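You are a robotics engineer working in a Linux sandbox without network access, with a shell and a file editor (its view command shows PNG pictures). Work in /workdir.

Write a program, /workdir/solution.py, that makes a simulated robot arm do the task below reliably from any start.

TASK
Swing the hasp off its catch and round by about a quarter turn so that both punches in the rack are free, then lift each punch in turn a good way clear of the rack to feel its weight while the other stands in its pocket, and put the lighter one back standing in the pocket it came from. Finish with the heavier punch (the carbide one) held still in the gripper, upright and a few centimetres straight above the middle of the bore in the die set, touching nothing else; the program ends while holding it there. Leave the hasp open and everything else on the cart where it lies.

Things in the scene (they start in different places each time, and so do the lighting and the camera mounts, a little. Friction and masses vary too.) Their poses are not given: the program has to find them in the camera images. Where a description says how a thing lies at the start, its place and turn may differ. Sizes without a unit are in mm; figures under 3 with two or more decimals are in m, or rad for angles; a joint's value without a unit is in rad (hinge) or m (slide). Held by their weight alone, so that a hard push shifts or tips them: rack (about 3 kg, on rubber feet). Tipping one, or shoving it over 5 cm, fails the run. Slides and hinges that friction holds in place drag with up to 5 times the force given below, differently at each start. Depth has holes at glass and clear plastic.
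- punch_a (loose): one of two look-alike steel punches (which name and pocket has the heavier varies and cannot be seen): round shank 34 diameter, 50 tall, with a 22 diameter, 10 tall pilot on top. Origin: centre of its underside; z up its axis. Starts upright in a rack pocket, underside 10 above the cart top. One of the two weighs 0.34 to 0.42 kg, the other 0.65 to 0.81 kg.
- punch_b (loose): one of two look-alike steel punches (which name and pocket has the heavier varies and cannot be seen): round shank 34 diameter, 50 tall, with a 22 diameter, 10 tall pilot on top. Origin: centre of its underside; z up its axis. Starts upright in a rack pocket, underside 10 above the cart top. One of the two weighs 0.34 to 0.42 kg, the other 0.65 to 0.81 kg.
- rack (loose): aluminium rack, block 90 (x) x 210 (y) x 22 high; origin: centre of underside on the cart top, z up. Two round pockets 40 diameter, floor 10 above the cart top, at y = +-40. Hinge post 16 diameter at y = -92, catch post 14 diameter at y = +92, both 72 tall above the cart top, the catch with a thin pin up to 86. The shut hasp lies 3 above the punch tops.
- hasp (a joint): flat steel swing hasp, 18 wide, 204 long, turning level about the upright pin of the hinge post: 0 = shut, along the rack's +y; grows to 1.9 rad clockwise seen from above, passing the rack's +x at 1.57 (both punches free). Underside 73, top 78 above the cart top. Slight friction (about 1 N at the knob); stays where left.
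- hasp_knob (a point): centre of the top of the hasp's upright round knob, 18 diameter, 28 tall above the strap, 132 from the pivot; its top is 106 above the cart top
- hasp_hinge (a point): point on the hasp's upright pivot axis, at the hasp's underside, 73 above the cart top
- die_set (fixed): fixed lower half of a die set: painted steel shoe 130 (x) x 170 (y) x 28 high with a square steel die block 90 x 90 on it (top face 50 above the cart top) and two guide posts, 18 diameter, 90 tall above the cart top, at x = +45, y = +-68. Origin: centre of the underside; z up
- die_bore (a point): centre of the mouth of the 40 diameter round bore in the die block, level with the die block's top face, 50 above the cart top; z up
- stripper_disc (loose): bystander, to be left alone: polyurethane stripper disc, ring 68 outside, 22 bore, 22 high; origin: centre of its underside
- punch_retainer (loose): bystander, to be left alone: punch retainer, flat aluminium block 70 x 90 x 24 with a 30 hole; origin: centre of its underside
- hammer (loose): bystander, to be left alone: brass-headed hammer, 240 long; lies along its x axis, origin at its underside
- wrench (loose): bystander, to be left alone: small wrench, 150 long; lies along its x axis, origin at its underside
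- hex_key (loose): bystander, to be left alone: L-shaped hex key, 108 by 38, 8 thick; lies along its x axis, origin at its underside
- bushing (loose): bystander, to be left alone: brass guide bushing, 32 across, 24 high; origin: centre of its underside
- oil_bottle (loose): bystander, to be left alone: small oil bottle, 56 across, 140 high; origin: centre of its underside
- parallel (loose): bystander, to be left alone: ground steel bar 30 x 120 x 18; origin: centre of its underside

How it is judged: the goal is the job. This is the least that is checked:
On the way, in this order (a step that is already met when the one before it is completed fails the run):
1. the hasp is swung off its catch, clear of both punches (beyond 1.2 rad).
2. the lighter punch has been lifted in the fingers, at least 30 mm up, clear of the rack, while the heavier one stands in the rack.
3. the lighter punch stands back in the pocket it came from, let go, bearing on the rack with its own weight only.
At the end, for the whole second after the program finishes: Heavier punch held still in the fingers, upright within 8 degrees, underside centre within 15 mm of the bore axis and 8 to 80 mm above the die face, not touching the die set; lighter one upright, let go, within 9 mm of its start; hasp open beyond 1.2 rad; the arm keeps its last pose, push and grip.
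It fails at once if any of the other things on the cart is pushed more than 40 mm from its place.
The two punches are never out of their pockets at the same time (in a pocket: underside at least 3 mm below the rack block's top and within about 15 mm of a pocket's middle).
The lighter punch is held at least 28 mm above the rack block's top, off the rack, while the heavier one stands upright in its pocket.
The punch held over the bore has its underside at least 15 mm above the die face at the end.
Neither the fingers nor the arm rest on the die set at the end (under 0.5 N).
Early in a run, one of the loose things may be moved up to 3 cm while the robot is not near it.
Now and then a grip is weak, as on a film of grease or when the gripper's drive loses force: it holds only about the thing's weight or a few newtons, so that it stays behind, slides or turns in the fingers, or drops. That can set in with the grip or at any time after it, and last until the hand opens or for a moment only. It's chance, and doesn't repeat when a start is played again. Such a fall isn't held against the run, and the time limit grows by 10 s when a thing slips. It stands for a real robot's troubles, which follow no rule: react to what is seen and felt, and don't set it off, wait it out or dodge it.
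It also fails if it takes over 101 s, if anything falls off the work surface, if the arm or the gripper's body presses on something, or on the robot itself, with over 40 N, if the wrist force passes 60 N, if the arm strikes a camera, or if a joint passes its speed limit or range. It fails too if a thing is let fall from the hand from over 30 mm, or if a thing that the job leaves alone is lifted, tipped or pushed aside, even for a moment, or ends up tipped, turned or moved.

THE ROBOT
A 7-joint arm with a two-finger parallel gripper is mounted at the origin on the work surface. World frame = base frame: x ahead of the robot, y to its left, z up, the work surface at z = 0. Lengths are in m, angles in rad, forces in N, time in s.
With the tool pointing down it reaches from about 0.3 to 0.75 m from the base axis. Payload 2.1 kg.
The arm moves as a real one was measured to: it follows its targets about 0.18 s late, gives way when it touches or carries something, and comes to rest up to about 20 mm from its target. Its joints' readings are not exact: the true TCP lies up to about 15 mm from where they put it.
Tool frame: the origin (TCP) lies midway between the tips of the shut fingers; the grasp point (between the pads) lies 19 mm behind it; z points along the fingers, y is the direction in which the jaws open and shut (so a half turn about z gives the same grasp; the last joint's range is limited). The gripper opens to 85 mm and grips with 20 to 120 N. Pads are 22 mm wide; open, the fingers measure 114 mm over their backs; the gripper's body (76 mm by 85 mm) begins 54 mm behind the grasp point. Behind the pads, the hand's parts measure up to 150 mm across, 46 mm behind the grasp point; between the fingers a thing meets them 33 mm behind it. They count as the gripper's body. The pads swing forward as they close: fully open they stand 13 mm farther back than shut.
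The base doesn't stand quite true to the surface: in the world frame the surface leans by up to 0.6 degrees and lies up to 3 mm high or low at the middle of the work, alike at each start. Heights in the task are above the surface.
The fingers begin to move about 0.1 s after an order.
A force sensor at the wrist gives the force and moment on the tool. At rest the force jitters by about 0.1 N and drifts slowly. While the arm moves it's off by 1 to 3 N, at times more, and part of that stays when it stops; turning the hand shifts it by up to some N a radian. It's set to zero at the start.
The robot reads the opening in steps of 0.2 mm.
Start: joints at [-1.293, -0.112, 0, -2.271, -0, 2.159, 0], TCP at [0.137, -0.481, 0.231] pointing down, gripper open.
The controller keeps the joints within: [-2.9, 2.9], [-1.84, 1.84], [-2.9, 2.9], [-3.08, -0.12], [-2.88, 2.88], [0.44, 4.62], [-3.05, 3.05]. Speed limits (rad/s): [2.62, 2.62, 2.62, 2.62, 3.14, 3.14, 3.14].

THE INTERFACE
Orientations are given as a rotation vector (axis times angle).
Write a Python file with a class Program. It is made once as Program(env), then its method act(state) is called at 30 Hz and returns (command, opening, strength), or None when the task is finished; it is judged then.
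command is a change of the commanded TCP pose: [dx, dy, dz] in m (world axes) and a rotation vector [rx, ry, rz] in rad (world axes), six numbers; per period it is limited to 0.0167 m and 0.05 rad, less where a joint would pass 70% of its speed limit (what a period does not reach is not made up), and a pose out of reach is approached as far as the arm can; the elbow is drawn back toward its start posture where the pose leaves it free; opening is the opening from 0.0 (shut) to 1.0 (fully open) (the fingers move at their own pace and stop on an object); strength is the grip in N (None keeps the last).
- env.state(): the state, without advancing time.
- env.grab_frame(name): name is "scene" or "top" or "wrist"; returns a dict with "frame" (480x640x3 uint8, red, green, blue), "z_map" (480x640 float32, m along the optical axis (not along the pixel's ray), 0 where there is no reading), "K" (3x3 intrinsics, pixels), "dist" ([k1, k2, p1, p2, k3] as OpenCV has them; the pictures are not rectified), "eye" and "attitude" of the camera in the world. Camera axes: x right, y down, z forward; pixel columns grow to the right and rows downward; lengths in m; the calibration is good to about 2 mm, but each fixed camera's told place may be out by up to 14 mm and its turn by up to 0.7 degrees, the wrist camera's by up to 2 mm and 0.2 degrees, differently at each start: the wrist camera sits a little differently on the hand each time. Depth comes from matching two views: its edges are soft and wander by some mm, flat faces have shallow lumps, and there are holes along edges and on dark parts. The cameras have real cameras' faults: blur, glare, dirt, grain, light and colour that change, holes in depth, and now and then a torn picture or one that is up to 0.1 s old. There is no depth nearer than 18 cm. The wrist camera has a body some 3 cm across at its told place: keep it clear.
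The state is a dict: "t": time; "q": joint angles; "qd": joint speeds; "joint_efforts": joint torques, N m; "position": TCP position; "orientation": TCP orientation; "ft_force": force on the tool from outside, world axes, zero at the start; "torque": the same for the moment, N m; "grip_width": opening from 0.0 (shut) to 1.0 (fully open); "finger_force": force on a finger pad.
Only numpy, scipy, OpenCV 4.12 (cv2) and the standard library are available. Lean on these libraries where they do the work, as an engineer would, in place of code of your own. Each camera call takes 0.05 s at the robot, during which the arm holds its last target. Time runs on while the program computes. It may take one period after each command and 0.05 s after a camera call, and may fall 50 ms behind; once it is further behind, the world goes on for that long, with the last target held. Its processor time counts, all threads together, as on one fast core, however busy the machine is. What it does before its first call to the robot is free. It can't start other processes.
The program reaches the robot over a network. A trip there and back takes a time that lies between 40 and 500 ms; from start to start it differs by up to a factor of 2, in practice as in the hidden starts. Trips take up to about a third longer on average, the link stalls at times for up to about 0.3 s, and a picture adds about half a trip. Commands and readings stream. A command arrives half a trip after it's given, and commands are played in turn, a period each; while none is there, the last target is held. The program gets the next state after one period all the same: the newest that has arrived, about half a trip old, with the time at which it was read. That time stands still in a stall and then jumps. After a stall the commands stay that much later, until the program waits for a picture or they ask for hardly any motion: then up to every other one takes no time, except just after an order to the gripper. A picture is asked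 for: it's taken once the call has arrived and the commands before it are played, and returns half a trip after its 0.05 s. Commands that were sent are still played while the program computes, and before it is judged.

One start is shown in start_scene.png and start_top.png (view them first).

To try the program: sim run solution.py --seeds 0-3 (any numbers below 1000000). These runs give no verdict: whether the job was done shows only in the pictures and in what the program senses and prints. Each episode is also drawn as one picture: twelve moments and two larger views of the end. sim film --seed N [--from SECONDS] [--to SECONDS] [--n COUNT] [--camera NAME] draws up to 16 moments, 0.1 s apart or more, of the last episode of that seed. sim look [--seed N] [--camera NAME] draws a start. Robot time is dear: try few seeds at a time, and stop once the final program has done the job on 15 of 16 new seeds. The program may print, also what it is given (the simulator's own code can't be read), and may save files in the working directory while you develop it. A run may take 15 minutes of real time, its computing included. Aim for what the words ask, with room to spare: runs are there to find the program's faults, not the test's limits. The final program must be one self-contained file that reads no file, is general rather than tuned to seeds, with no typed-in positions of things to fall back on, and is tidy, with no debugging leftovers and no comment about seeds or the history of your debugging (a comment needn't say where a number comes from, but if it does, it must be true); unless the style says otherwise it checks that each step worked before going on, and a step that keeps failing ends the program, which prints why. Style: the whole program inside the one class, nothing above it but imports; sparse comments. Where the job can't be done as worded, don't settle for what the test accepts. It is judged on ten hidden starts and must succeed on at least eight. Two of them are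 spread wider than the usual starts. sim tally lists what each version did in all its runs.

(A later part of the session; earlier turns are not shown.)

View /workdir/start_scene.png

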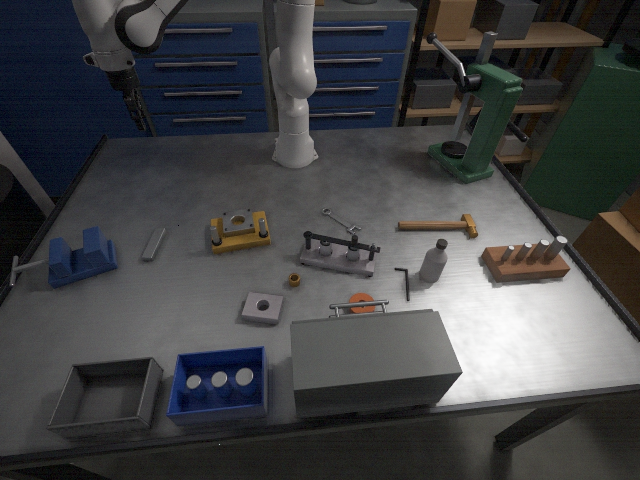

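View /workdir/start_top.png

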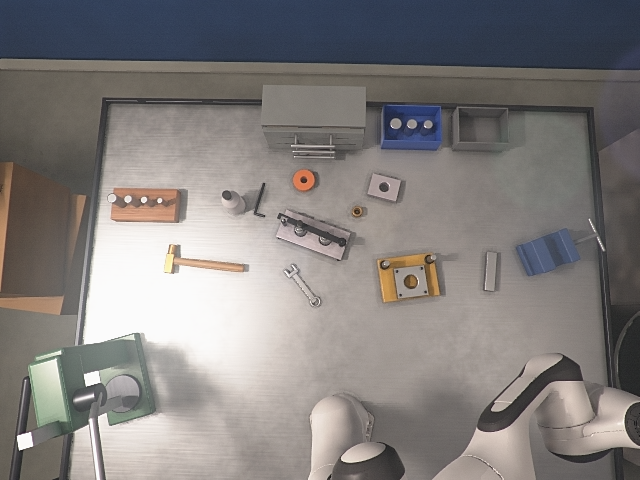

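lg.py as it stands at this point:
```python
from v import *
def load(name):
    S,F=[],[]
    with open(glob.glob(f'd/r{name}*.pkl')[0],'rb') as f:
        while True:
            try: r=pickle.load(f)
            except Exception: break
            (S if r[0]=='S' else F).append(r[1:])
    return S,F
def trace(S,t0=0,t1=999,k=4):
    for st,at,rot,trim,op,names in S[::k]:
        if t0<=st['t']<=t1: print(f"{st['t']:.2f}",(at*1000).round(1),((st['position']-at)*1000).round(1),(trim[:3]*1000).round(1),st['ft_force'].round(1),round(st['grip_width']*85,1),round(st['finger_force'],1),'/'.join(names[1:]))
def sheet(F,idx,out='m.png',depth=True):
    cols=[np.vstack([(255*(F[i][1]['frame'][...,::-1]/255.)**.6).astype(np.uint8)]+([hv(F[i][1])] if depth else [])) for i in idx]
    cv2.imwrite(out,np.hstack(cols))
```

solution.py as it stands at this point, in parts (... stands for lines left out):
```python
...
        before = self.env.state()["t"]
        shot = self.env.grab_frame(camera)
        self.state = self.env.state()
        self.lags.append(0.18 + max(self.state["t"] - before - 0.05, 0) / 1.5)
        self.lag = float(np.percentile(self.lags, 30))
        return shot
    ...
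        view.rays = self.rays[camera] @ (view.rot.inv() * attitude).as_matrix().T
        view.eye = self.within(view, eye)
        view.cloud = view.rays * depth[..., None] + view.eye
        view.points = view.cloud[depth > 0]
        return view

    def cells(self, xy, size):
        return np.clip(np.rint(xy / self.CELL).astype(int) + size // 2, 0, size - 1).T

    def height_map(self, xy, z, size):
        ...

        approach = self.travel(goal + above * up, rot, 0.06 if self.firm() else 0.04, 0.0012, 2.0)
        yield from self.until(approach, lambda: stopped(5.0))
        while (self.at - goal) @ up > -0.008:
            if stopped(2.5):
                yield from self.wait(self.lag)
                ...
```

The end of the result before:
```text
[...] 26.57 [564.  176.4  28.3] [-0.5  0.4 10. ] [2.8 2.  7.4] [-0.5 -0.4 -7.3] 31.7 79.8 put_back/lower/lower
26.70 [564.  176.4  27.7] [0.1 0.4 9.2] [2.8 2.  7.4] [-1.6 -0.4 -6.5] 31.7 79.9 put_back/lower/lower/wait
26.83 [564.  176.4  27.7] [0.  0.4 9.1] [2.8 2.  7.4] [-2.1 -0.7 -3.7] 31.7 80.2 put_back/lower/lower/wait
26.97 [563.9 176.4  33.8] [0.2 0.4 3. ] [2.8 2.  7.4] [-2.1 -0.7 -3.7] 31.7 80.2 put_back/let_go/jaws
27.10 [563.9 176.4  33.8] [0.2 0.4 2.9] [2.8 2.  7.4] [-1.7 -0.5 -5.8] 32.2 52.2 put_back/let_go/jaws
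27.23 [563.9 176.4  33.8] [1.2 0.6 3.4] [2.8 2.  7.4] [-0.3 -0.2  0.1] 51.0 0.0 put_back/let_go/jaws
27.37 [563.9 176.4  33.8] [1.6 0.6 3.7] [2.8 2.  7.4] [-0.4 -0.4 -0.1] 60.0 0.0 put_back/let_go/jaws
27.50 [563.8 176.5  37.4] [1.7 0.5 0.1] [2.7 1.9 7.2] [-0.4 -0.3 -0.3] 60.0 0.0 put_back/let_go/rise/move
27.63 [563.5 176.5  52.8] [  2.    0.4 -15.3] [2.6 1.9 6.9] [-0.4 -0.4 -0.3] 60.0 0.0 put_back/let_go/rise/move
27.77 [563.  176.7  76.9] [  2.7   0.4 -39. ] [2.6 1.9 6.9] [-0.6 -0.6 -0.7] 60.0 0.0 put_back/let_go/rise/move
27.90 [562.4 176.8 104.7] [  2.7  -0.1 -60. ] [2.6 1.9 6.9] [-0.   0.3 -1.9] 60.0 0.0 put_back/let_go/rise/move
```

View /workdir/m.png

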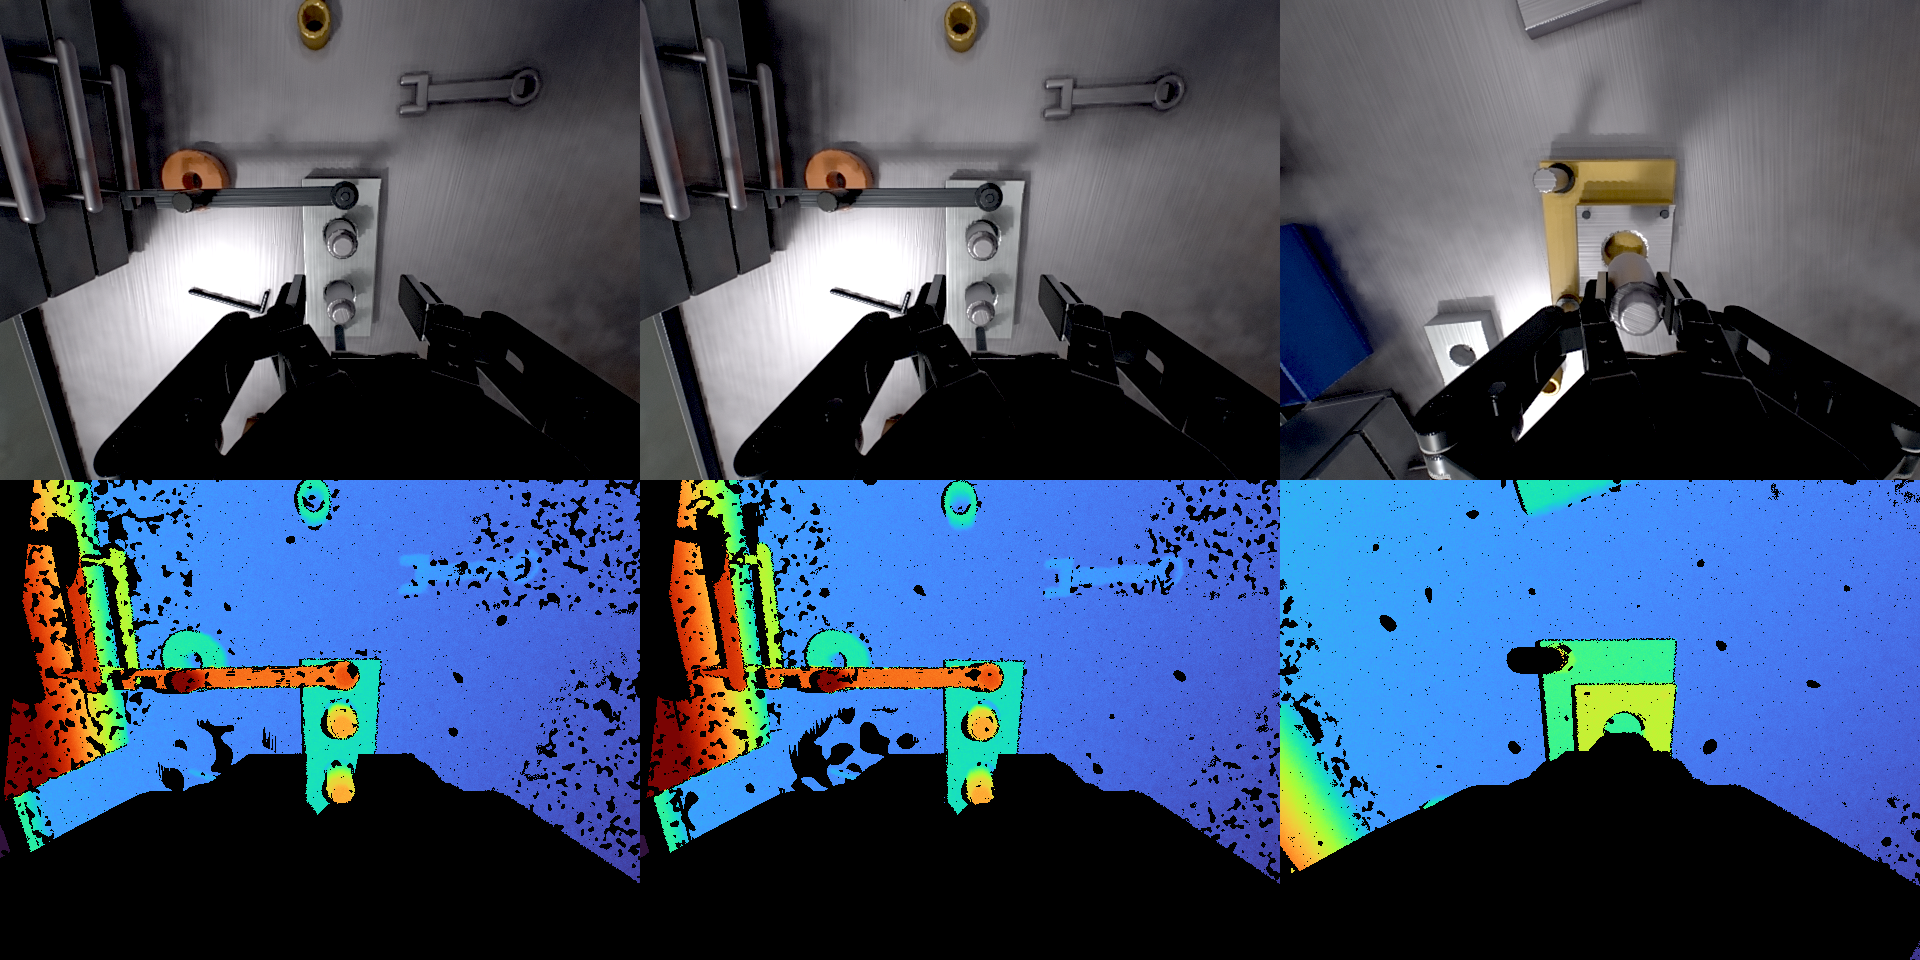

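```bash
cd /workdir; python3 - <<'E'
s=open('solution.py').read()
s=s.replace("""        view.points = view.cloud[depth > 0]
""","""        view.points = view.cloud[depth > 0]
        if camera == "wrist":
            # About half of the lean seen is the hand's own, and does not carry it sideways as it comes down.
            view.at[:2] -= 0.5 * plane[:2] * (view.eye[2] - 0.17)
""")
s=s.replace("@ up > -0.008:","@ up > -0.012:").replace("self.lags.append(0.18 +","self.lags.append(0.23 +")
open('solution.py','w').write(s)
E
cat > fault.txt <<'E'
_B2 = Program
class Program(_B2):
    n0 = None; n = 0
    def act(s, st):
        r = super().act(st); s.n += 1
        if r is None: return r
        g = s.job; names = []
        while g is not None and getattr(g, 'gi_frame', None) is not None:
            names.append(g.gi_code.co_name); g = g.gi_yieldfrom
        if s.n0 is None and names[1:2] and (COND):
            s.n0 = s.n; s.say('  dbg injected drop')
        if s.n0 is not None and s.n - s.n0 < 5: return r[0], 0.5, r[2]
        return r
E
mk(){ cat solution.py wrap.txt > $1; sed "s|COND|$2|" fault.txt >> $1; }
mk fa.py "names[1]=='present' and np.hypot(*(st['position']-s.rack.at)[:2])>0.15"
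mk fb.py "names[1]=='weigh' and st['position'][2]>0.088"
mk fc.py "names[1]=='present' and np.hypot(*(st['position']-s.die.at)[:2])<0.03"
sim run fa.py --seeds 7-8; sim run fb.py --seeds 9;  sim run fc.py --seeds 10
```

```text
seed 7: ran (85.65 s, 2.45 s of it while the program computed)
  peaks (forces smoothed over 0.04 s; joint_speed as a share of its limit): {'wrist_N': 9.4, 'joint_speed': 0.69}
  printed:
    log 21971610_13331
      8.1 s    dbg rack [0.4954 0.2618 0.0039] 5.882 hasp 0.049 punches [array([-8.1,  0.1]), array([-6.4, -1.6])] lag 0.29
     18.5 s    dbg rack [0.4948 0.2614 0.0044] 5.882 hasp 1.595 punches [array([ 0.4, -0.6]), array([ 0.2, -0.9])] lag 0.30
     24.0 s  punch 0 weighs 7.6 N
     27.8 s    dbg lower gap 1.0 err [-0.9696 -1.588 ] F [-1.5674 -0.499  -2.0133]
     30.6 s    dbg rack [0.4957 0.2618 0.0038] 5.887 hasp 1.608 punches [array([1.5, 1.4]), array([ 0. , -0.9])] lag 0.30
     36.2 s  punch 1 weighs 4.1 N
     40.2 s    dbg lower gap 2.3 err [-0.3225  0.2172] F [-0.4777 -0.181  -0.8395]
     43.0 s    dbg rack [0.4964 0.2615 0.0044] 5.867 hasp 1.589 punches [array([1.6, 1. ]), array([ 0.5, -3.8])] lag 0.30
     48.3 s  punch 0 weighs 7.4 N
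     49.8 s    dbg injected drop
     50.2 s  the punch is not held as it was gripped
     50.3 s  the punch slipped out of the fingers
     60.2 s  standing the punch up
     68.5 s    dbg lower gap -1.6 err [-0.0928 -0.7642] F [-0.907   0.2016 -3.0618]
     80.8 s  punch 0 weighs 7.5 N
     84.3 s  holding the heavier punch over the bore
seed 8: ran (73.0 s, 2.83 s of it while the program computed)
  peaks (forces smoothed over 0.04 s; joint_speed as a share of its limit): {'wrist_N': 12.2, 'joint_speed': 0.41}
  printed:
    log 21971610_13333
      8.7 s    dbg rack [ 0.4459 -0.2722  0.0065] 0.152 hasp 0.034 punches [None, array([-8.1, -1.4])] lag 0.34
     19.1 s    dbg rack [ 0.4451 -0.2729  0.0061] 0.154 hasp 1.549 punches [array([ 0.1, -0.6]), array([ 0.7, -1.3])] lag 0.35
     25.2 s  punch 0 weighs 7.3 N
     29.4 s    dbg lower gap 1.1 err [-1.4052  0.376 ] F [-1.0779  0.4481 -1.854 ]
     32.7 s    dbg rack [ 0.4474 -0.2717  0.0071] 0.165 hasp 1.571 punches [array([ 1.5, -0.4]), array([ 0.2, -0.5])] lag 0.35
     37.4 s  the grip did not hold during the lift
     41.0 s    dbg lower gap -8.4 err [-0.9155 -1.4084] F [0.6724 0.0459 1.3428]
     44.0 s    dbg rack [ 0.4481 -0.2718  0.0071] 0.151 hasp 1.555 punches [array([ 0.8, -0.2]), array([ 2.1, -0.4])] lag 0.36
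     49.8 s  punch 1 weighs 3.9 N
     54.6 s    dbg lower gap 2.0 err [-0.0719 -0.2567] F [-1.6735  0.1582  1.4812]
     57.6 s    dbg rack [ 0.4476 -0.2725  0.0061] 0.140 hasp 1.544 punches [array([ 1.9, -1.2]), array([ 0.7, -1.1])] lag 0.36
     63.9 s  punch 0 weighs 7.3 N
     65.7 s    dbg injected drop
     66.2 s  the punch is not held as it was gripped
     66.3 s  the punch slipped out of the fingers
     71.4 s  giving up: no room for the hand to pick up the punch that fell
seed 7 drawn, picture: /workdir/pics/film_14_7.png
seed 8 drawn, picture: /workdir/pics/film_14_8.png
2 run
seed 9: ran (88.14 s, 3.48 s of it while the program computed)
  peaks (forces smoothed over 0.04 s; joint_speed as a share of its limit): {'wrist_N': 7.99, 'joint_speed': 0.62}
  printed:
    log 22115977_15680
      9.1 s    dbg rack [0.4139 0.2913 0.0044] 0.388 hasp 0.040 punches [None, None] lag 0.33
     19.4 s    dbg rack [0.4135 0.2912 0.0045] 0.389 hasp 1.600 punches [array([-0.2, -0.6]), array([-1.3, -0.9])] lag 0.34
     23.4 s    dbg injected drop
     23.6 s  the grip did not hold during the lift
     24.3 s    dbg lower gap 53.5 err [-3.5148 -0.5923] F [ 0.2899  0.1212 -0.1826]
     24.3 s  the punch slipped out of the fingers
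     26.6 s    dbg rack [0.4134 0.2912 0.0045] 0.390 hasp 1.598 punches [None, array([ 0.9, -2.9])] lag 0.35
     26.6 s  punch 0 is not standing in its pocket
     33.1 s  standing the punch up
     42.3 s    dbg lower gap -8.4 err [-0.5073 -0.7646] F [-0.1582  0.2618 -1.3861]
     56.2 s  punch 0 weighs 3.9 N
     63.3 s    dbg lower gap 0.7 err [-2.0726  0.426 ] F [-1.2312 -0.5664  2.7095]
     66.6 s    dbg rack [0.4139 0.2925 0.005 ] 0.393 hasp 1.598 punches [array([ 1. , -0.7]), array([ 0.4, -1.7])] lag 0.35
     70.9 s  the grip did not hold during the lift
     71.5 s    dbg lower gap 55.0 err [-5.8968 -3.1479] F [-0.003  -0.0276  0.1411]
     71.5 s  the punch slipped out of the fingers
     74.0 s    dbg rack [0.4147 0.2926 0.005 ] 0.384 hasp 1.595 punches [array([ 1.5, -1.3]), array([ 1.6, -0.5])] lag 0.35
     80.5 s  punch 1 weighs 6.9 N
     86.7 s  holding the heavier punch over the bore
seed 9 drawn, picture: /workdir/pics/film_15_9.png
1 run
seed 10: ran (71.58 s, 2.17 s of it while the program computed)
  peaks (forces smoothed over 0.04 s; joint_speed as a share of its limit): {'wrist_N': 11.89, 'joint_speed': 0.56}
  printed:
    log 22293518_16982
      8.9 s    dbg rack [ 0.5802 -0.3282  0.0053] -0.048 hasp 0.046 punches [None, array([-7.1, -1.2])] lag 0.31
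     19.7 s    dbg rack [ 0.58   -0.328   0.0045] -0.045 hasp 1.519 punches [array([-0.3, -1. ]), array([ 0.5, -1. ])] lag 0.32
     25.4 s  punch 0 weighs 4.1 N
     28.8 s    dbg lower gap 0.7 err [-0.7122 -0.0991] F [-0.704   0.679  -0.2836]
     31.8 s    dbg rack [ 0.5816 -0.3278  0.0057] -0.039 hasp 1.534 punches [array([ 1.8, -0.4]), array([-0.2, -0.6])] lag 0.32
     36.8 s  punch 1 weighs 6.8 N
     39.4 s    dbg injected drop
     39.9 s  the punch is not held as it was gripped
     40.0 s  the punch slipped out of the fingers
     48.0 s  standing the punch up
     55.9 s    dbg lower gap 3.5 err [-1.7286  1.8732] F [-0.5372  0.0052 -2.3961]
     67.5 s  punch 1 weighs 6.8 N
     70.2 s  holding the heavier punch over the bore
seed 10 drawn, picture: /workdir/pics/film_16_10.png
1 run
```

View /workdir/pics/film_14_8.png

```bash
cd /workdir; python3 -c "
from lg import *
S,F=load('21971610_13333');trace(S,35.9,41.5,3);print([(i,round(s['t'],1)) for i,(n,f,s) in enumerate(F)]);sheet(F,[len(F)-2,len(F)-1])
S,F=load('22115977');trace(S,69.3,72,2);trace(S,32,44,8);print([(i,round(s['t'],1)) for i,(n,f,s) in enumerate(F)])"
```

View /workdir/m.png

```bash
cd /workdir; sim film --seed 9 --from 24 --to 46 --n 16 --camera wrist
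```

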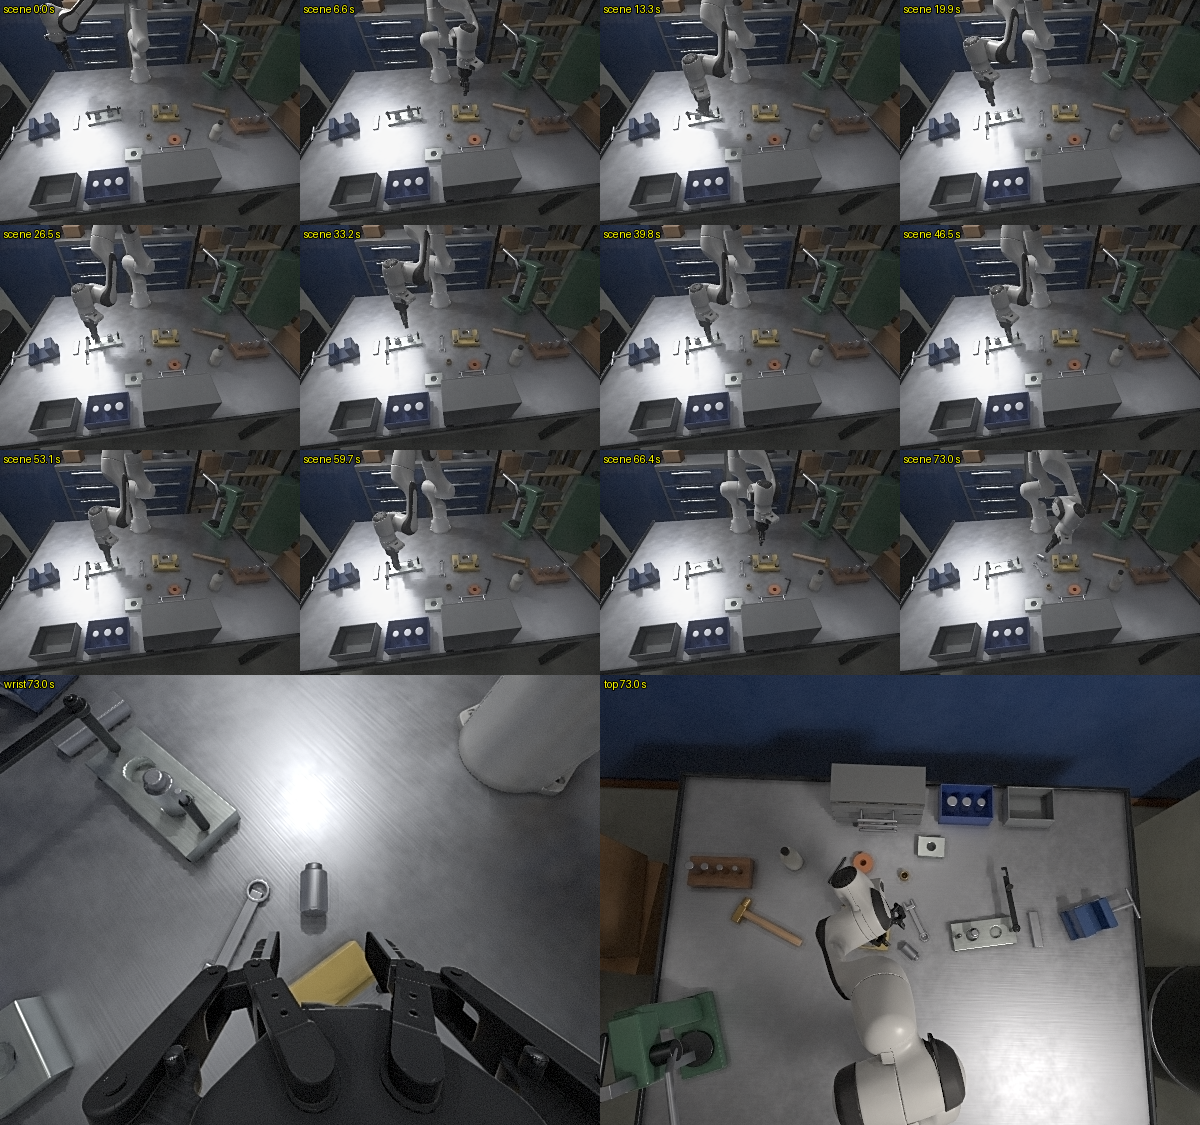

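```text
35.94 [ 440.4 -231.7   37.3] [1.2 0.5 1.7] [ 2.1 -2.4  4.7] [ 1.   1.2 -0.1] 60.0 0.0 take/grip/until
36.04 [ 440.4 -231.7   37.3] [1.1 0.5 1.7] [ 2.  -2.5  4.5] [0.9 1.3 0. ] 60.0 0.0 take/grip/until
36.14 [ 440.4 -231.7   37.3] [0.9 0.4 1.6] [ 1.9 -2.5  4.3] [ 0.8  1.3 -0. ] 60.0 0.0 take/grip/until
36.24 [ 440.4 -231.7   37.3] [0.7 0.3 1.5] [ 1.8 -2.6  4.2] [1.  1.3 0.1] 60.0 0.0 take/grip/until
36.34 [ 440.4 -231.7   37.3] [0.6 0.3 1.4] [ 1.7 -2.6  4.1] [0.9 1.4 0. ] 60.0 0.0 take/grip/until
36.44 [ 440.4 -231.7   37.3] [0.5 0.2 1.2] [ 1.7 -2.6  3.9] [ 0.9  1.3 -0. ] 60.0 0.0 take/grip/until
36.54 [ 440.4 -231.7   37.3] [0.4 0.2 1.1] [ 1.6 -2.6  3.8] [ 0.9  1.3 -0.1] 60.0 0.0 take/grip/until
36.64 [ 440.4 -231.7   37.3] [0.3 0.2 0.9] [ 1.6 -2.6  3.7] [ 0.9  1.3 -0. ] 60.0 0.0 take/grip/wait
36.74 [ 440.4 -231.7   37.3] [0.2 0.2 0.8] [ 1.6 -2.6  3.7] [0.9 1.3 0.1] 60.0 0.0 take/grip/wait
36.84 [ 440.4 -231.7   37.3] [0.1 0.2 0.7] [ 1.6 -2.6  3.7] [0.9 1.2 0. ] 60.0 0.0 take/grip/jaws
36.95 [ 440.4 -231.7   37.3] [0.  0.2 0.6] [ 1.6 -2.6  3.7] [0.9 1.2 0.2] 60.0 0.0 take/grip/jaws
37.04 [ 440.4 -231.7   37.3] [0.  0.2 0.5] [ 1.6 -2.6  3.7] [1.  1.2 0. ] 55.3 0.0 take/grip/jaws
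37.14 [ 440.4 -231.7   37.3] [0.  0.1 0.6] [ 1.6 -2.6  3.7] [1.  1.2 0. ] 40.6 0.0 take/grip/jaws
37.24 [ 440.4 -231.7   37.3] [ 0.4 -0.2  1.1] [ 1.6 -2.6  3.7] [ 2.1  0.4 -2.7] 31.7 79.4 take/grip/jaws
37.34 [ 440.4 -231.7   38. ] [ 0.5 -0.2  0.2] [ 1.6 -2.6  3.7] [0.3 1.4 1.2] 31.7 80.0 weigh/until
37.44 [ 440.4 -231.7   40. ] [ 0.4 -0.2 -1.9] [ 1.6 -2.6  3.7] [0.4 1.2 0.5] 32.6 32.5 put_back/lower/lower/until
37.54 [ 440.4 -231.7   40. ] [ 0.4 -0.2 -2.1] [ 1.6 -2.6  3.6] [ 0.4  1.3 -0.3] 33.0 12.6 put_back/lower/lower/until
37.63 [ 440.4 -231.7   40. ] [ 0.8 -0.5 -1.7] [ 1.5 -2.6  3.6] [ 0.2  1.3 -1.7] 33.0 12.3 put_back/lower/lower/until
37.74 [ 440.4 -231.7   40. ] [ 1.5 -1.1 -0.1] [ 1.5 -2.5  3.5] [-0.3  1.5 -1.4] 33.0 11.7 put_back/lower/lower/until
37.84 [ 440.4 -231.7   40. ] [ 1.6 -1.6  2.1] [ 1.4 -2.5  3.4] [-0.2  0.9 -1. ] 33.0 10.9 put_back/lower/lower/until
37.94 [ 440.4 -231.7   40. ] [ 1.7 -2.1  3.9] [ 1.2 -2.3  3.1] [-0.5  1.3 -1.1] 33.0 10.3 put_back/lower/lower/until
38.04 [ 440.4 -231.7   40. ] [ 1.7 -2.3  4.5] [ 1.  -2.1  2.7] [-0.5  1.4 -0.8] 33.0 10.0 put_back/lower/lower/until
38.14 [ 440.4 -231.7   40. ] [ 1.8 -2.3  4.6] [ 0.9 -1.8  2.2] [-0.5  1.5 -0.4] 33.0 12.0 put_back/lower/lower/until
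38.24 [ 440.4 -231.7   40. ] [ 1.7 -2.3  4.6] [ 0.7 -1.6  1.8] [-0.6  1.4 -0.2] 33.0 12.3 put_back/lower/lower/until
38.33 [ 440.4 -231.7   40. ] [ 1.8 -2.4  4.6] [ 0.5 -1.4  1.3] [-0.6  1.4 -0.3] 33.0 12.3 put_back/lower/lower/until
38.45 [ 440.4 -231.7   40. ] [ 1.8 -2.3  4.6] [ 0.3 -1.1  0.9] [-0.6  1.3  0. ] 33.0 12.3 put_back/lower/lower/until
38.54 [ 440.4 -231.7   40. ] [ 1.8 -2.3  4.6] [ 0.2 -0.9  0.4] [-0.3  1.2  0.3] 33.0 12.3 put_back/lower/lower/until
38.64 [ 440.4 -231.7   40. ] [ 1.7 -2.3  4.6] [-0.  -0.7 -0.1] [-0.2  1.1  0.5] 33.0 12.3 put_back/lower/lower/until
38.75 [ 440.4 -231.7   40. ] [ 1.7 -2.3  4.6] [-0.2 -0.4 -0.5] [-0.1  1.   0.6] 33.0 12.3 put_back/lower/lower/until
38.83 [ 440.4 -231.7   40. ] [ 1.7 -2.3  4.5] [-0.4 -0.2 -1. ] [-0.1  0.8  0.8] 33.0 12.3 put_back/lower/lower/until
38.94 [ 440.4 -231.7   40. ] [ 1.7 -2.3  4.6] [-0.5  0.  -1.4] [0.  0.8 0.9] 33.0 12.4 put_back/lower/lower/until
39.04 [ 440.4 -231.7   40. ] [ 1.7 -2.3  4.5] [-0.7  0.2 -1.8] [0.1 0.6 1. ] 33.0 12.4 put_back/lower/lower/until
39.15 [ 440.4 -231.7   40. ] [ 1.7 -2.3  4.5] [-0.9  0.5 -2.3] [0.2 0.6 1. ] 33.0 12.4 put_back/lower/lower/until
39.24 [ 440.4 -231.7   40. ] [ 1.7 -2.2  4.5] [-1.   0.7 -2.7] [0.3 0.4 0.9] 33.0 12.4 put_back/lower/lower/until
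39.34 [ 440.4 -231.7   40. ] [ 1.7 -2.2  4.5] [-1.2  0.9 -3.2] [0.6 0.3 1. ] 33.0 12.4 put_back/lower/lower/until
39.44 [ 440.4 -231.7   40. ] [ 1.6 -2.1  4.4] [-1.3  1.1 -3.6] [0.7 0.2 0.7] 33.0 12.4 put_back/lower/lower/until
39.54 [ 440.4 -231.7   40. ] [ 1.6 -1.8  4.4] [-1.5  1.3 -4. ] [0.8 0.2 0.8] 33.0 12.4 put_back/lower/lower/until
39.64 [ 440.4 -231.7   40. ] [ 1.6 -1.6  4.3] [-1.6  1.5 -4.5] [0.7 0.1 0.8] 33.0 12.4 put_back/lower/lower/until
39.74 [ 440.4 -231.7   40. ] [ 1.5 -1.4  4.1] [-1.8  1.6 -4.9] [0.8 0.3 1. ] 33.0 12.5 put_back/lower/lower/until
39.80 [ 440.4 -231.7   40. ] [ 1.5 -1.2  4. ] [-2.   1.7 -5.3] [0.7 0.4 1.1] 33.0 12.6 put_back/lower/lower/until
39.80 [ 440.4 -231.7   38. ] [ 1.5 -1.1  6. ] [-2.1  1.8 -5.3] [0.7 0.4 1.1] 33.0 12.6 put_back/lower/lower
40.04 [ 440.5 -231.7   36. ] [ 1.3 -0.4  7.2] [-2.2  1.8 -5.3] [1.1 0.6 1.1] 33.0 12.9 put_back/lower/lower
40.14 [ 440.5 -231.8   34. ] [ 1.3 -0.3  9.1] [-2.2  1.9 -5.3] [0.9 0.6 1.3] 33.0 13.0 put_back/lower/lower
40.24 [ 440.5 -231.8   32. ] [ 1.2 -0.1 10.9] [-2.3  1.9 -5.3] [1.1 0.6 1.4] 33.0 13.0 put_back/lower/lower
40.34 [ 440.5 -231.8   30. ] [ 1.2  0.1 12.3] [-2.4  1.9 -5.3] [1.  1.  1.5] 33.0 13.3 put_back/lower/lower
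40.44 [ 440.6 -231.9   28. ] [ 1.1  0.4 12.9] [-2.5  1.9 -5.3] [1.  1.1 1.4] 33.0 13.9 put_back/lower/lower
40.54 [ 440.6 -231.9   26. ] [ 1.1  0.7 12.9] [-2.6  1.8 -5.3] [1.2 1.  1.4] 33.0 12.7 put_back/lower/lower
40.65 [ 440.6 -231.9   24.7] [ 1.   1.  11.7] [-2.6  1.8 -5.3] [1.2 1.2 1.6] 33.0 12.3 put_back/lower/lower/wait
40.74 [ 440.6 -231.9   24.7] [1.  1.1 9.7] [-2.6  1.8 -5.3] [1.7 1.3 1.2] 33.3 12.3 put_back/lower/lower/wait
40.84 [ 440.6 -231.9   24.7] [0.9 1.3 7.5] [-2.6  1.8 -5.3] [1.7 1.1 1.4] 33.3 12.3 put_back/lower/lower/wait
40.94 [ 440.6 -231.9   24.7] [0.9 1.3 5.5] [-2.6  1.8 -5.3] [1.5 1.3 1.3] 33.3 12.3 put_back/lower/lower/wait
41.04 [ 440.6 -231.9   25.9] [0.9 1.5 2.5] [-2.6  1.8 -5.3] [1.6 1.4 1.3] 33.3 12.3 put_back/let_go/jaws
41.14 [ 440.6 -231.9   25.9] [0.9 1.5 1.4] [-2.6  1.8 -5.3] [0.2 1.6 5.4] 33.3 13.4 put_back/let_go/jaws
41.24 [ 440.6 -231.9   25.9] [0.9 1.5 1.4] [-2.6  1.8 -5.3] [1.  1.2 0.9] 34.6 0.0 put_back/let_go/jaws
41.35 [ 440.6 -231.9   25.9] [-0.6  1.9 -0.9] [-2.6  1.8 -5.3] [-6.6  1.1  7.6] 50.1 3.9 put_back/let_go/jaws
41.44 [ 440.6 -231.9   25.9] [-2.7  1.6 -3. ] [-2.6  1.8 -5.3] [-3.4  1.4 13.2] 59.8 7.3 put_back/let_go/jaws
[(0, 0.2), (1, 5.7), (2, 8.7), (3, 19.1), (4, 32.7), (5, 44.0), (6, 57.6), (7, 69.2), (8, 71.4)]
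69.33 [398.  329.4  35.7] [-1.4  0.3 -1.1] [3.8 2.8 6.9] [-1.2 -0.3 -0.4] 60.0 0.0 take/grip/until
69.39 [398.  329.4  35.7] [-1.   0.5 -0.8] [3.9 2.8 6.9] [-1.3  0.  -0.2] 60.0 0.0 take/grip/until
69.47 [398.  329.4  35.7] [-0.4  0.9 -0.4] [3.9 2.8 7. ] [-1.1  0.1 -0.4] 60.0 0.0 take/grip/until
69.53 [398.  329.4  35.7] [-0.   1.1 -0.1] [3.9 2.7 7. ] [-1.  -0.  -0.2] 60.0 0.0 take/grip/until
69.59 [398.  329.4  35.7] [0.3 1.3 0.1] [3.9 2.7 7. ] [-0.9  0.1 -0.1] 60.0 0.0 take/grip/wait
69.66 [398.  329.4  35.7] [0.6 1.4 0.3] [3.9 2.7 7. ] [-1.   0.  -0.3] 60.0 0.0 take/grip/wait
69.72 [398.  329.4  35.7] [0.8 1.5 0.4] [3.9 2.7 7. ] [-1.   0.3 -0.2] 60.0 0.0 take/grip/jaws
69.79 [398.  329.4  35.7] [0.8 1.5 0.4] [3.9 2.7 7. ] [-1.   0.2 -0.2] 60.0 0.0 take/grip/jaws
69.86 [398.  329.4  35.7] [0.9 1.5 0.4] [3.9 2.7 7. ] [-1.   0.2 -0.2] 60.0 0.0 take/grip/jaws
69.92 [398.  329.4  35.7] [0.9 1.4 0.4] [3.9 2.7 7. ] [-1.   0.1 -0.2] 59.4 0.0 take/grip/jaws
70.00 [398.  329.4  35.7] [0.9 1.4 0.4] [3.9 2.7 7. ] [-1.1  0.1 -0.2] 49.2 0.0 take/grip/jaws
70.06 [398.  329.4  35.7] [1.  1.4 0.4] [3.9 2.7 7. ] [-1.  -0.1 -0.4] 40.6 0.0 take/grip/jaws
70.13 [398.  329.4  35.7] [1.1 1.6 1. ] [3.9 2.7 7. ] [-0.6  0.3 -5. ] 31.7 79.6 take/grip/jaws
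70.19 [398.  329.4  35.7] [1.1 1.6 0.9] [3.9 2.7 7. ] [-1.6 -0.2 -0.9] 31.7 80.5 take/grip/jaws
70.26 [398.  329.4  36.4] [1.1 1.6 0.2] [3.9 2.6 7. ] [-1.7 -0.3 -1.1] 31.7 80.3 weigh/until
70.33 [398.  329.4  38.4] [ 1.2  1.6 -1.8] [3.8 2.6 6.9] [-1.6 -0.4 -1.1] 31.7 80.4 weigh/until
70.39 [397.9 329.4  41.7] [ 1.3  1.6 -5. ] [3.8 2.5 6.9] [-1.7 -0.4 -1. ] 31.7 80.4 weigh/until
70.46 [397.8 329.4  46. ] [ 1.3  1.6 -9.4] [3.8 2.5 6.9] [-1.6 -0.3 -1.4] 31.7 80.4 weigh/until
70.53 [397.7 329.4  51.2] [  1.4   1.7 -14.5] [3.7 2.4 6.8] [-1.1  0.  -4.9] 31.7 80.1 weigh/until
70.60 [397.6 329.4  57. ] [  1.7   1.7 -20. ] [3.7 2.4 6.8] [-1.2 -0.1 -5.3] 31.7 79.5 weigh/until
70.66 [397.5 329.4  63.3] [  1.8   1.7 -25.4] [3.7 2.4 6.8] [-1.   0.1 -5.8] 31.5 79.6 weigh/until
70.72 [397.4 329.4  69.5] [  1.9   1.7 -29.5] [3.7 2.4 6.8] [-1.1  0.3 -5.8] 31.5 79.6 weigh/until
70.79 [397.3 329.3  75.6] [  2.1   1.6 -31.8] [3.7 2.4 6.8] [-1.4  0.3 -5.8] 31.3 79.5 weigh/until
70.86 [397.2 329.3  81.2] [  2.3   1.5 -32.3] [3.7 2.3 6.8] [-1.4  0.5 -5.3] 30.9 79.5 weigh/until
70.92 [397.2 329.3  83.3] [  2.4   1.3 -29. ] [3.6 2.3 6.8] [-1.   0.7 -4.8] 30.2 79.4 put_back/lower/lower/until
71.00 [397.2 329.3  80.6] [  2.5   1.2 -17.4] [3.6 2.3 6.8] [-1.2  0.5 -4.6] 27.4 78.7 put_back/lower/lower/until
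71.06 [397.3 329.3  77.2] [ 3.   1.4 -6.9] [3.5 2.3 6.7] [-1.2  0.5 -3.6] 18.4 52.1 put_back/lower/lower/until
71.13 [397.3 329.3  77.2] [3.4 1.4 2.4] [3.5 2.3 6.7] [-0.9  0.4 -0.1] 7.3 0.0 put_back/lower/lower/wait
71.19 [397.3 329.3  77.2] [4.5 2.2 9.5] [3.5 2.3 6.7] [-1.3 -0.5  0.7] 0.4 0.0 put_back/lower/lower/wait
71.27 [397.3 329.3  77.2] [ 6.3  3.6 15.1] [3.5 2.3 6.7] [-0.8 -0.5  1.4] 0.0 0.0 put_back/lower/lower/wait
71.33 [397.3 329.3  77.2] [ 6.5  3.8 15.7] [3.5 2.3 6.7] [-0.9 -0.1  0.3] 0.0 0.0 put_back/lower/lower/wait
71.39 [397.3 329.3  77.2] [ 6.2  3.5 14.8] [3.5 2.3 6.7] [-1. -0. -0.] 0.0 0.0 put_back/lower/lower/wait
71.46 [397.1 329.3  88.1] [5.9 3.1 2.7] [3.5 2.2 6.6] [-1.   0.2 -0.1] 0.0 0.0 put_back/lost/rise/move
71.53 [397.  329.3  91.3] [ 5.6  2.8 -1.6] [3.3 2.2 6.4] [-0.8  0.2 -0. ] 0.0 0.0 put_back/lost/rise/move
71.59 [396.9 329.3  97.5] [ 5.5  2.7 -8.4] [3.2 2.1 6.2] [-1.1  0.2 -0.3] 0.0 0.0 put_back/lost/rise/move
71.66 [396.8 329.3 106. ] [  5.5   2.5 -17.3] [3.2 2.1 6.1] [-1.   0.2 -0.4] 0.0 0.0 put_back/lost/rise/move
71.73 [396.6 329.3 116. ] [  5.7   2.5 -27.2] [3.1 2.1 6.1] [-0.8  0.4 -0.2] 0.0 0.0 put_back/lost/rise/move
71.79 [396.4 329.3 126.6] [  5.3   2.1 -37.5] [3.1 2.1 6. ] [-1.   0.1 -0.8] 0.0 0.0 put_back/lost/rise/move
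71.86 [396.2 329.3 136.6] [  4.1   0.9 -46. ] [3.1 2.1 6. ] [-1.3 -0.1 -1.2] 0.0 0.0 put_back/lost/rise/move
71.92 [396.1 329.3 145.1] [  3.5   0.1 -50.6] [3.1 2.1 6. ] [-1.5 -0.3 -1.1] 0.0 0.0 put_back/lost/rise/move
72.00 [396.  329.3 151.3] [  3.6  -0.1 -48.9] [3.1 2.1 6. ] [-1.   0.2 -1.4] 0.0 0.0 put_back/lost/rise/move
32.08 [415.6 261.3  38.7] [-0.7 -2.5 -0.8] [1.9 1.9 5.1] [-0.7 -0.3 -0.3] 60.0 0.0 take/retrieve/grip/until
32.35 [415.6 261.3  38.7] [-1.  -0.4 -0.2] [2.1 2.2 5.2] [-0.9 -0.3 -0.2] 60.0 0.0 take/retrieve/grip/until
32.62 [415.6 261.3  38.7] [-1.2  0.5  0.1] [2.1 2.2 5.2] [-1.  -0.2 -0.1] 60.0 0.0 take/retrieve/grip/jaws
32.88 [415.6 261.3  38.7] [-0.8  0.1  0.2] [2.1 2.2 5.2] [-0.7 -0.4 -0.2] 40.6 0.0 take/retrieve/grip/jaws
33.55 [415.5 261.3  40.4] [-0.6  0.2 -1. ] [2.1 2.2 5.2] [-5.6 -2.9  3.5] 30.5 78.7 take/retrieve/set_aside/until
33.81 [415.2 261.4  60.4] [ -0.    0.3 -20.6] [2.2 2.2 5.1] [-4.7 -2.3 -1.2] 30.5 79.1 take/retrieve/set_aside/until
34.08 [414.5 261.4  96.8] [  4.6   1.1 -45.8] [2.2 2.2 5.1] [-0.7 -0.1 -4.4] 30.5 79.4 take/retrieve/set_aside/until
34.34 [413.8 261.5 137.4] [  9.4   1.9 -52.3] [2.1 2.2 5. ] [-0.4 -0.6 -4.5] 30.5 79.4 take/retrieve/set_aside/until
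34.60 [413.2 261.5 168.9] [  9.    2.1 -41.7] [2.  2.1 5. ] [-0.7 -0.1 -4. ] 30.5 79.4 take/retrieve/set_aside/until
34.88 [413.  261.5 180.7] [  4.9   0.7 -16.4] [1.7 2.1 4.8] [-0.9 -0.3 -3.8] 30.5 79.4 take/retrieve/set_aside/until
35.14 [414.8 257.1 180.7] [0.8 5.5 1.7] [1.4 2.  4.3] [-1.1 -0.3 -3.5] 30.5 79.5 take/retrieve/set_aside/until
35.42 [420.2 244.2 180.8] [-4.1 18.5  1.9] [1.1 1.8 4. ] [-1.   0.4 -4.3] 30.5 79.4 take/retrieve/set_aside/until
35.67 [428.4 224.4 180.9] [-6.  28.9 -0.6] [1.  1.6 3.9] [-0.6  0.1 -3.7] 30.5 79.4 take/retrieve/set_aside/until
35.94 [438.5 199.9 181. ] [-7.6 34.7 -0.7] [0.8 1.5 3.9] [-1.3  1.1 -3.8] 30.5 79.4 take/retrieve/set_aside/until
36.21 [449.6 173.3 181.2] [-7.8 34.8  0.9] [0.6 1.5 3.9] [-1.2 -0.2 -4.4] 30.5 79.4 take/retrieve/set_aside/until
36.45 [460.2 147.6 181.3] [-6.1 34.4  4.8] [0.4 1.5 3.9] [-1.3 -0.6 -4.2] 30.5 79.5 take/retrieve/set_aside/until
36.75 [469.3 125.8 181.5] [-6.6 24.4  5.3] [0.2 1.6 3.7] [ 0.1 -1.6 -4.3] 30.5 79.6 take/retrieve/set_aside/until
37.01 [475.8 110.1 181.6] [-14.3  30.5   0.7] [0.3 1.4 3.6] [-1.2  0.3 -3.6] 30.5 79.6 take/retrieve/set_aside/until
37.27 [478.9 102.4 181.6] [-9.6 16.6 -1.7] [0.6 1.1 3.7] [-0.6  0.4 -4. ] 30.5 79.6 take/retrieve/set_aside/until
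37.55 [479.2 101.8 179.8] [-4.   5.5  1.2] [1.1 0.6 3.8] [-0.7 -0.2 -4.5] 30.5 79.7 take/retrieve/set_aside/lower/lower/until
37.82 [479.4 101.9 169.5] [-0.7  0.9 12.7] [1.3 0.4 3.8] [-0.5 -0.1 -4.2] 30.5 79.8 take/retrieve/set_aside/lower/lower/until
38.08 [479.6 102.  151.5] [-0.7 -0.5 29.1] [1.3 0.3 3.5] [-1.   0.3 -3.5] 30.5 79.8 take/retrieve/set_aside/lower/lower/until
38.34 [480.  102.2 128.4] [-1.8 -0.8 41.6] [1.4 0.4 3.2] [-0.6  0.4 -3.2] 30.5 79.8 take/retrieve/set_aside/lower/lower/until
38.61 [480.3 102.3 103.6] [-2.2 -1.3 47.8] [1.4 0.4 2.9] [-0.6  0.2 -3.6] 30.5 79.8 take/retrieve/set_aside/lower/lower/until
38.88 [480.7 102.5  80.6] [-2.5 -1.6 47.6] [1.5 0.4 2.6] [-0.9  0.2 -3.9] 30.5 79.8 take/retrieve/set_aside/lower/lower/until
39.14 [480.9 102.6  62.6] [-2.3 -1.4 41. ] [1.6 0.5 2.3] [-0.2  0.3 -3.8] 30.5 79.8 take/retrieve/set_aside/lower/lower/until
39.41 [481.1 102.7  52.3] [-1.9 -0.9 28.7] [1.7 0.5 1.8] [-0.8  0.6 -3.7] 30.5 79.8 take/retrieve/set_aside/lower/lower/until
39.67 [481.1 102.7  50.5] [-1.2 -0.2 13.1] [1.8 0.6 0.8] [-0.9  0.  -4.2] 30.5 79.8 take/retrieve/set_aside/lower/lower/until
39.94 [481.1 102.7  50.5] [-0.4  0.5  3.4] [ 1.9  0.6 -0. ] [-1.   0.4 -4. ] 30.5 79.8 take/retrieve/set_aside/lower/lower/until
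40.21 [481.1 102.7  50.5] [0.2 0.9 1.1] [ 2.   0.3 -0.5] [-0.9  0.2 -3.7] 30.5 79.8 take/retrieve/set_aside/lower/lower/until
40.48 [481.1 102.7  50.5] [0.3 0.6 0.4] [ 1.9  0.1 -0.7] [-0.9  0.  -3.7] 30.5 79.8 take/retrieve/set_aside/lower/lower/until
40.74 [481.2 102.7  45.8] [0.5 0.4 4.7] [ 1.8  0.  -0.7] [-0.7  0.2 -3.9] 30.5 79.8 take/retrieve/set_aside/lower/lower
41.00 [481.2 102.8  40.5] [ 0.6 -0.1  9.4] [ 1.7  0.  -0.7] [-0.8  0.1 -3.5] 30.5 79.8 take/retrieve/set_aside/lower/lower
41.27 [481.3 102.8  35.1] [-0.8 -0.2  9.7] [ 1.7  0.  -0.7] [-0.9  0.2 -3.9] 30.5 79.8 take/retrieve/set_aside/lower/lower
41.55 [481.4 102.8  29.8] [-0.7 -0.2  9.5] [ 1.8  0.  -0.7] [-0.6  0.4 -3.7] 30.5 79.8 take/retrieve/set_aside/lower/lower
41.81 [481.5 102.9  24.5] [-0.6 -0.1  9.7] [ 1.9  0.  -0.7] [-0.6  0.3 -3.8] 30.5 79.8 take/retrieve/set_aside/lower/lower
42.08 [481.5 102.9  23.1] [-0.4 -0.1  5.7] [ 1.9  0.1 -0.7] [-0.9  0.  -3.8] 30.5 79.8 take/retrieve/set_aside/lower/lower/wait
42.34 [481.5 102.9  24.1] [0.9 1.1 3.1] [ 1.9  0.1 -0.7] [-1.1 -0.2 -1.4] 30.5 79.9 take/retrieve/set_aside/let_go/jaws
42.61 [481.5 102.9  24.1] [1.1 1.1 2. ] [ 1.9  0.1 -0.7] [-0.9  0.2  0.5] 42.5 0.0 take/retrieve/set_aside/let_go/jaws
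42.88 [480.8 101.6  24.9] [ 0.6  1.  -2.4] [ 1.9  0.1 -0.6] [-0.7  0.1  0.1] 60.0 0.0 take/retrieve/set_aside/let_go/move
43.14 [467.2  78.4  40. ] [ 14.2  24.2 -17.6] [ 2.   0.1 -0.5] [-0.6  0.3  0.1] 60.0 0.0 take/retrieve/set_aside/let_go/move
43.42 [455.2  58.   53.2] [ 24.1  33.5 -23.6] [ 1.9  0.1 -0.4] [-0.2  1.2 -0.2] 60.0 0.0 take/retrieve/set_aside/let_go/move
43.67 [454.7  57.7  71.7] [ 11.5   1.5 -22.1] [ 1.5  0.1 -0.3] [-1.3 -0.8  0.8] 60.0 0.0 take/retrieve/set_aside/let_go/rise/move
43.94 [453.9  57.8 119.6] [  4.1  -3.8 -59.5] [ 1.4  0.2 -0.3] [-1.  -0.1 -1. ] 60.0 0.0 take/retrieve/set_aside/let_go/rise/move
[(0, 0.2), (1, 5.7), (2, 9.1), (3, 19.4), (4, 26.6), (5, 28.2), (6, 30.2), (7, 47.4), (8, 49.6), (9, 66.6), (10, 74.0), (11, 85.9), (12, 86.5)]
```

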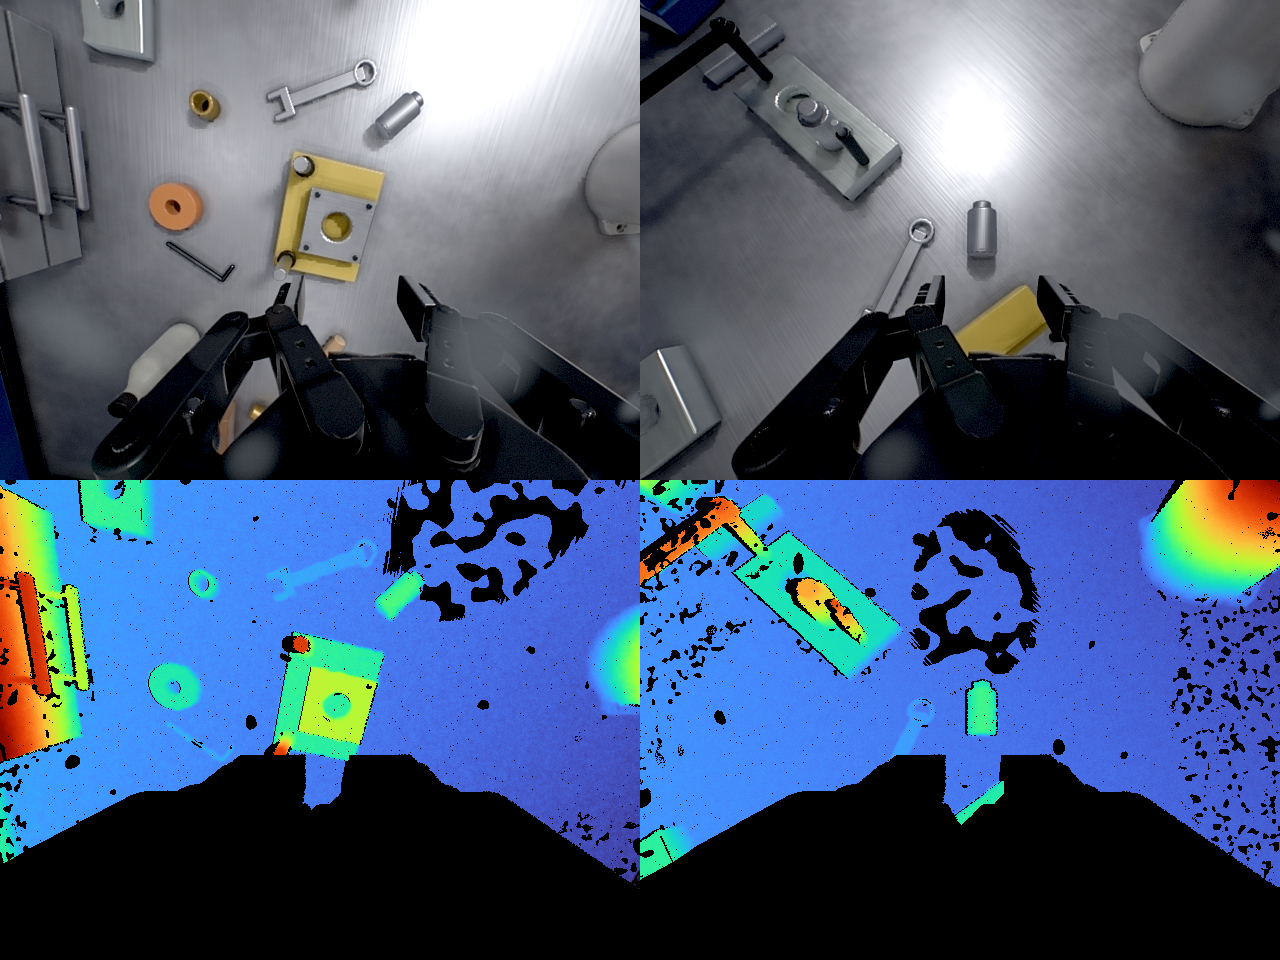

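```text
picture: /workdir/pics/part_0_9.png
```

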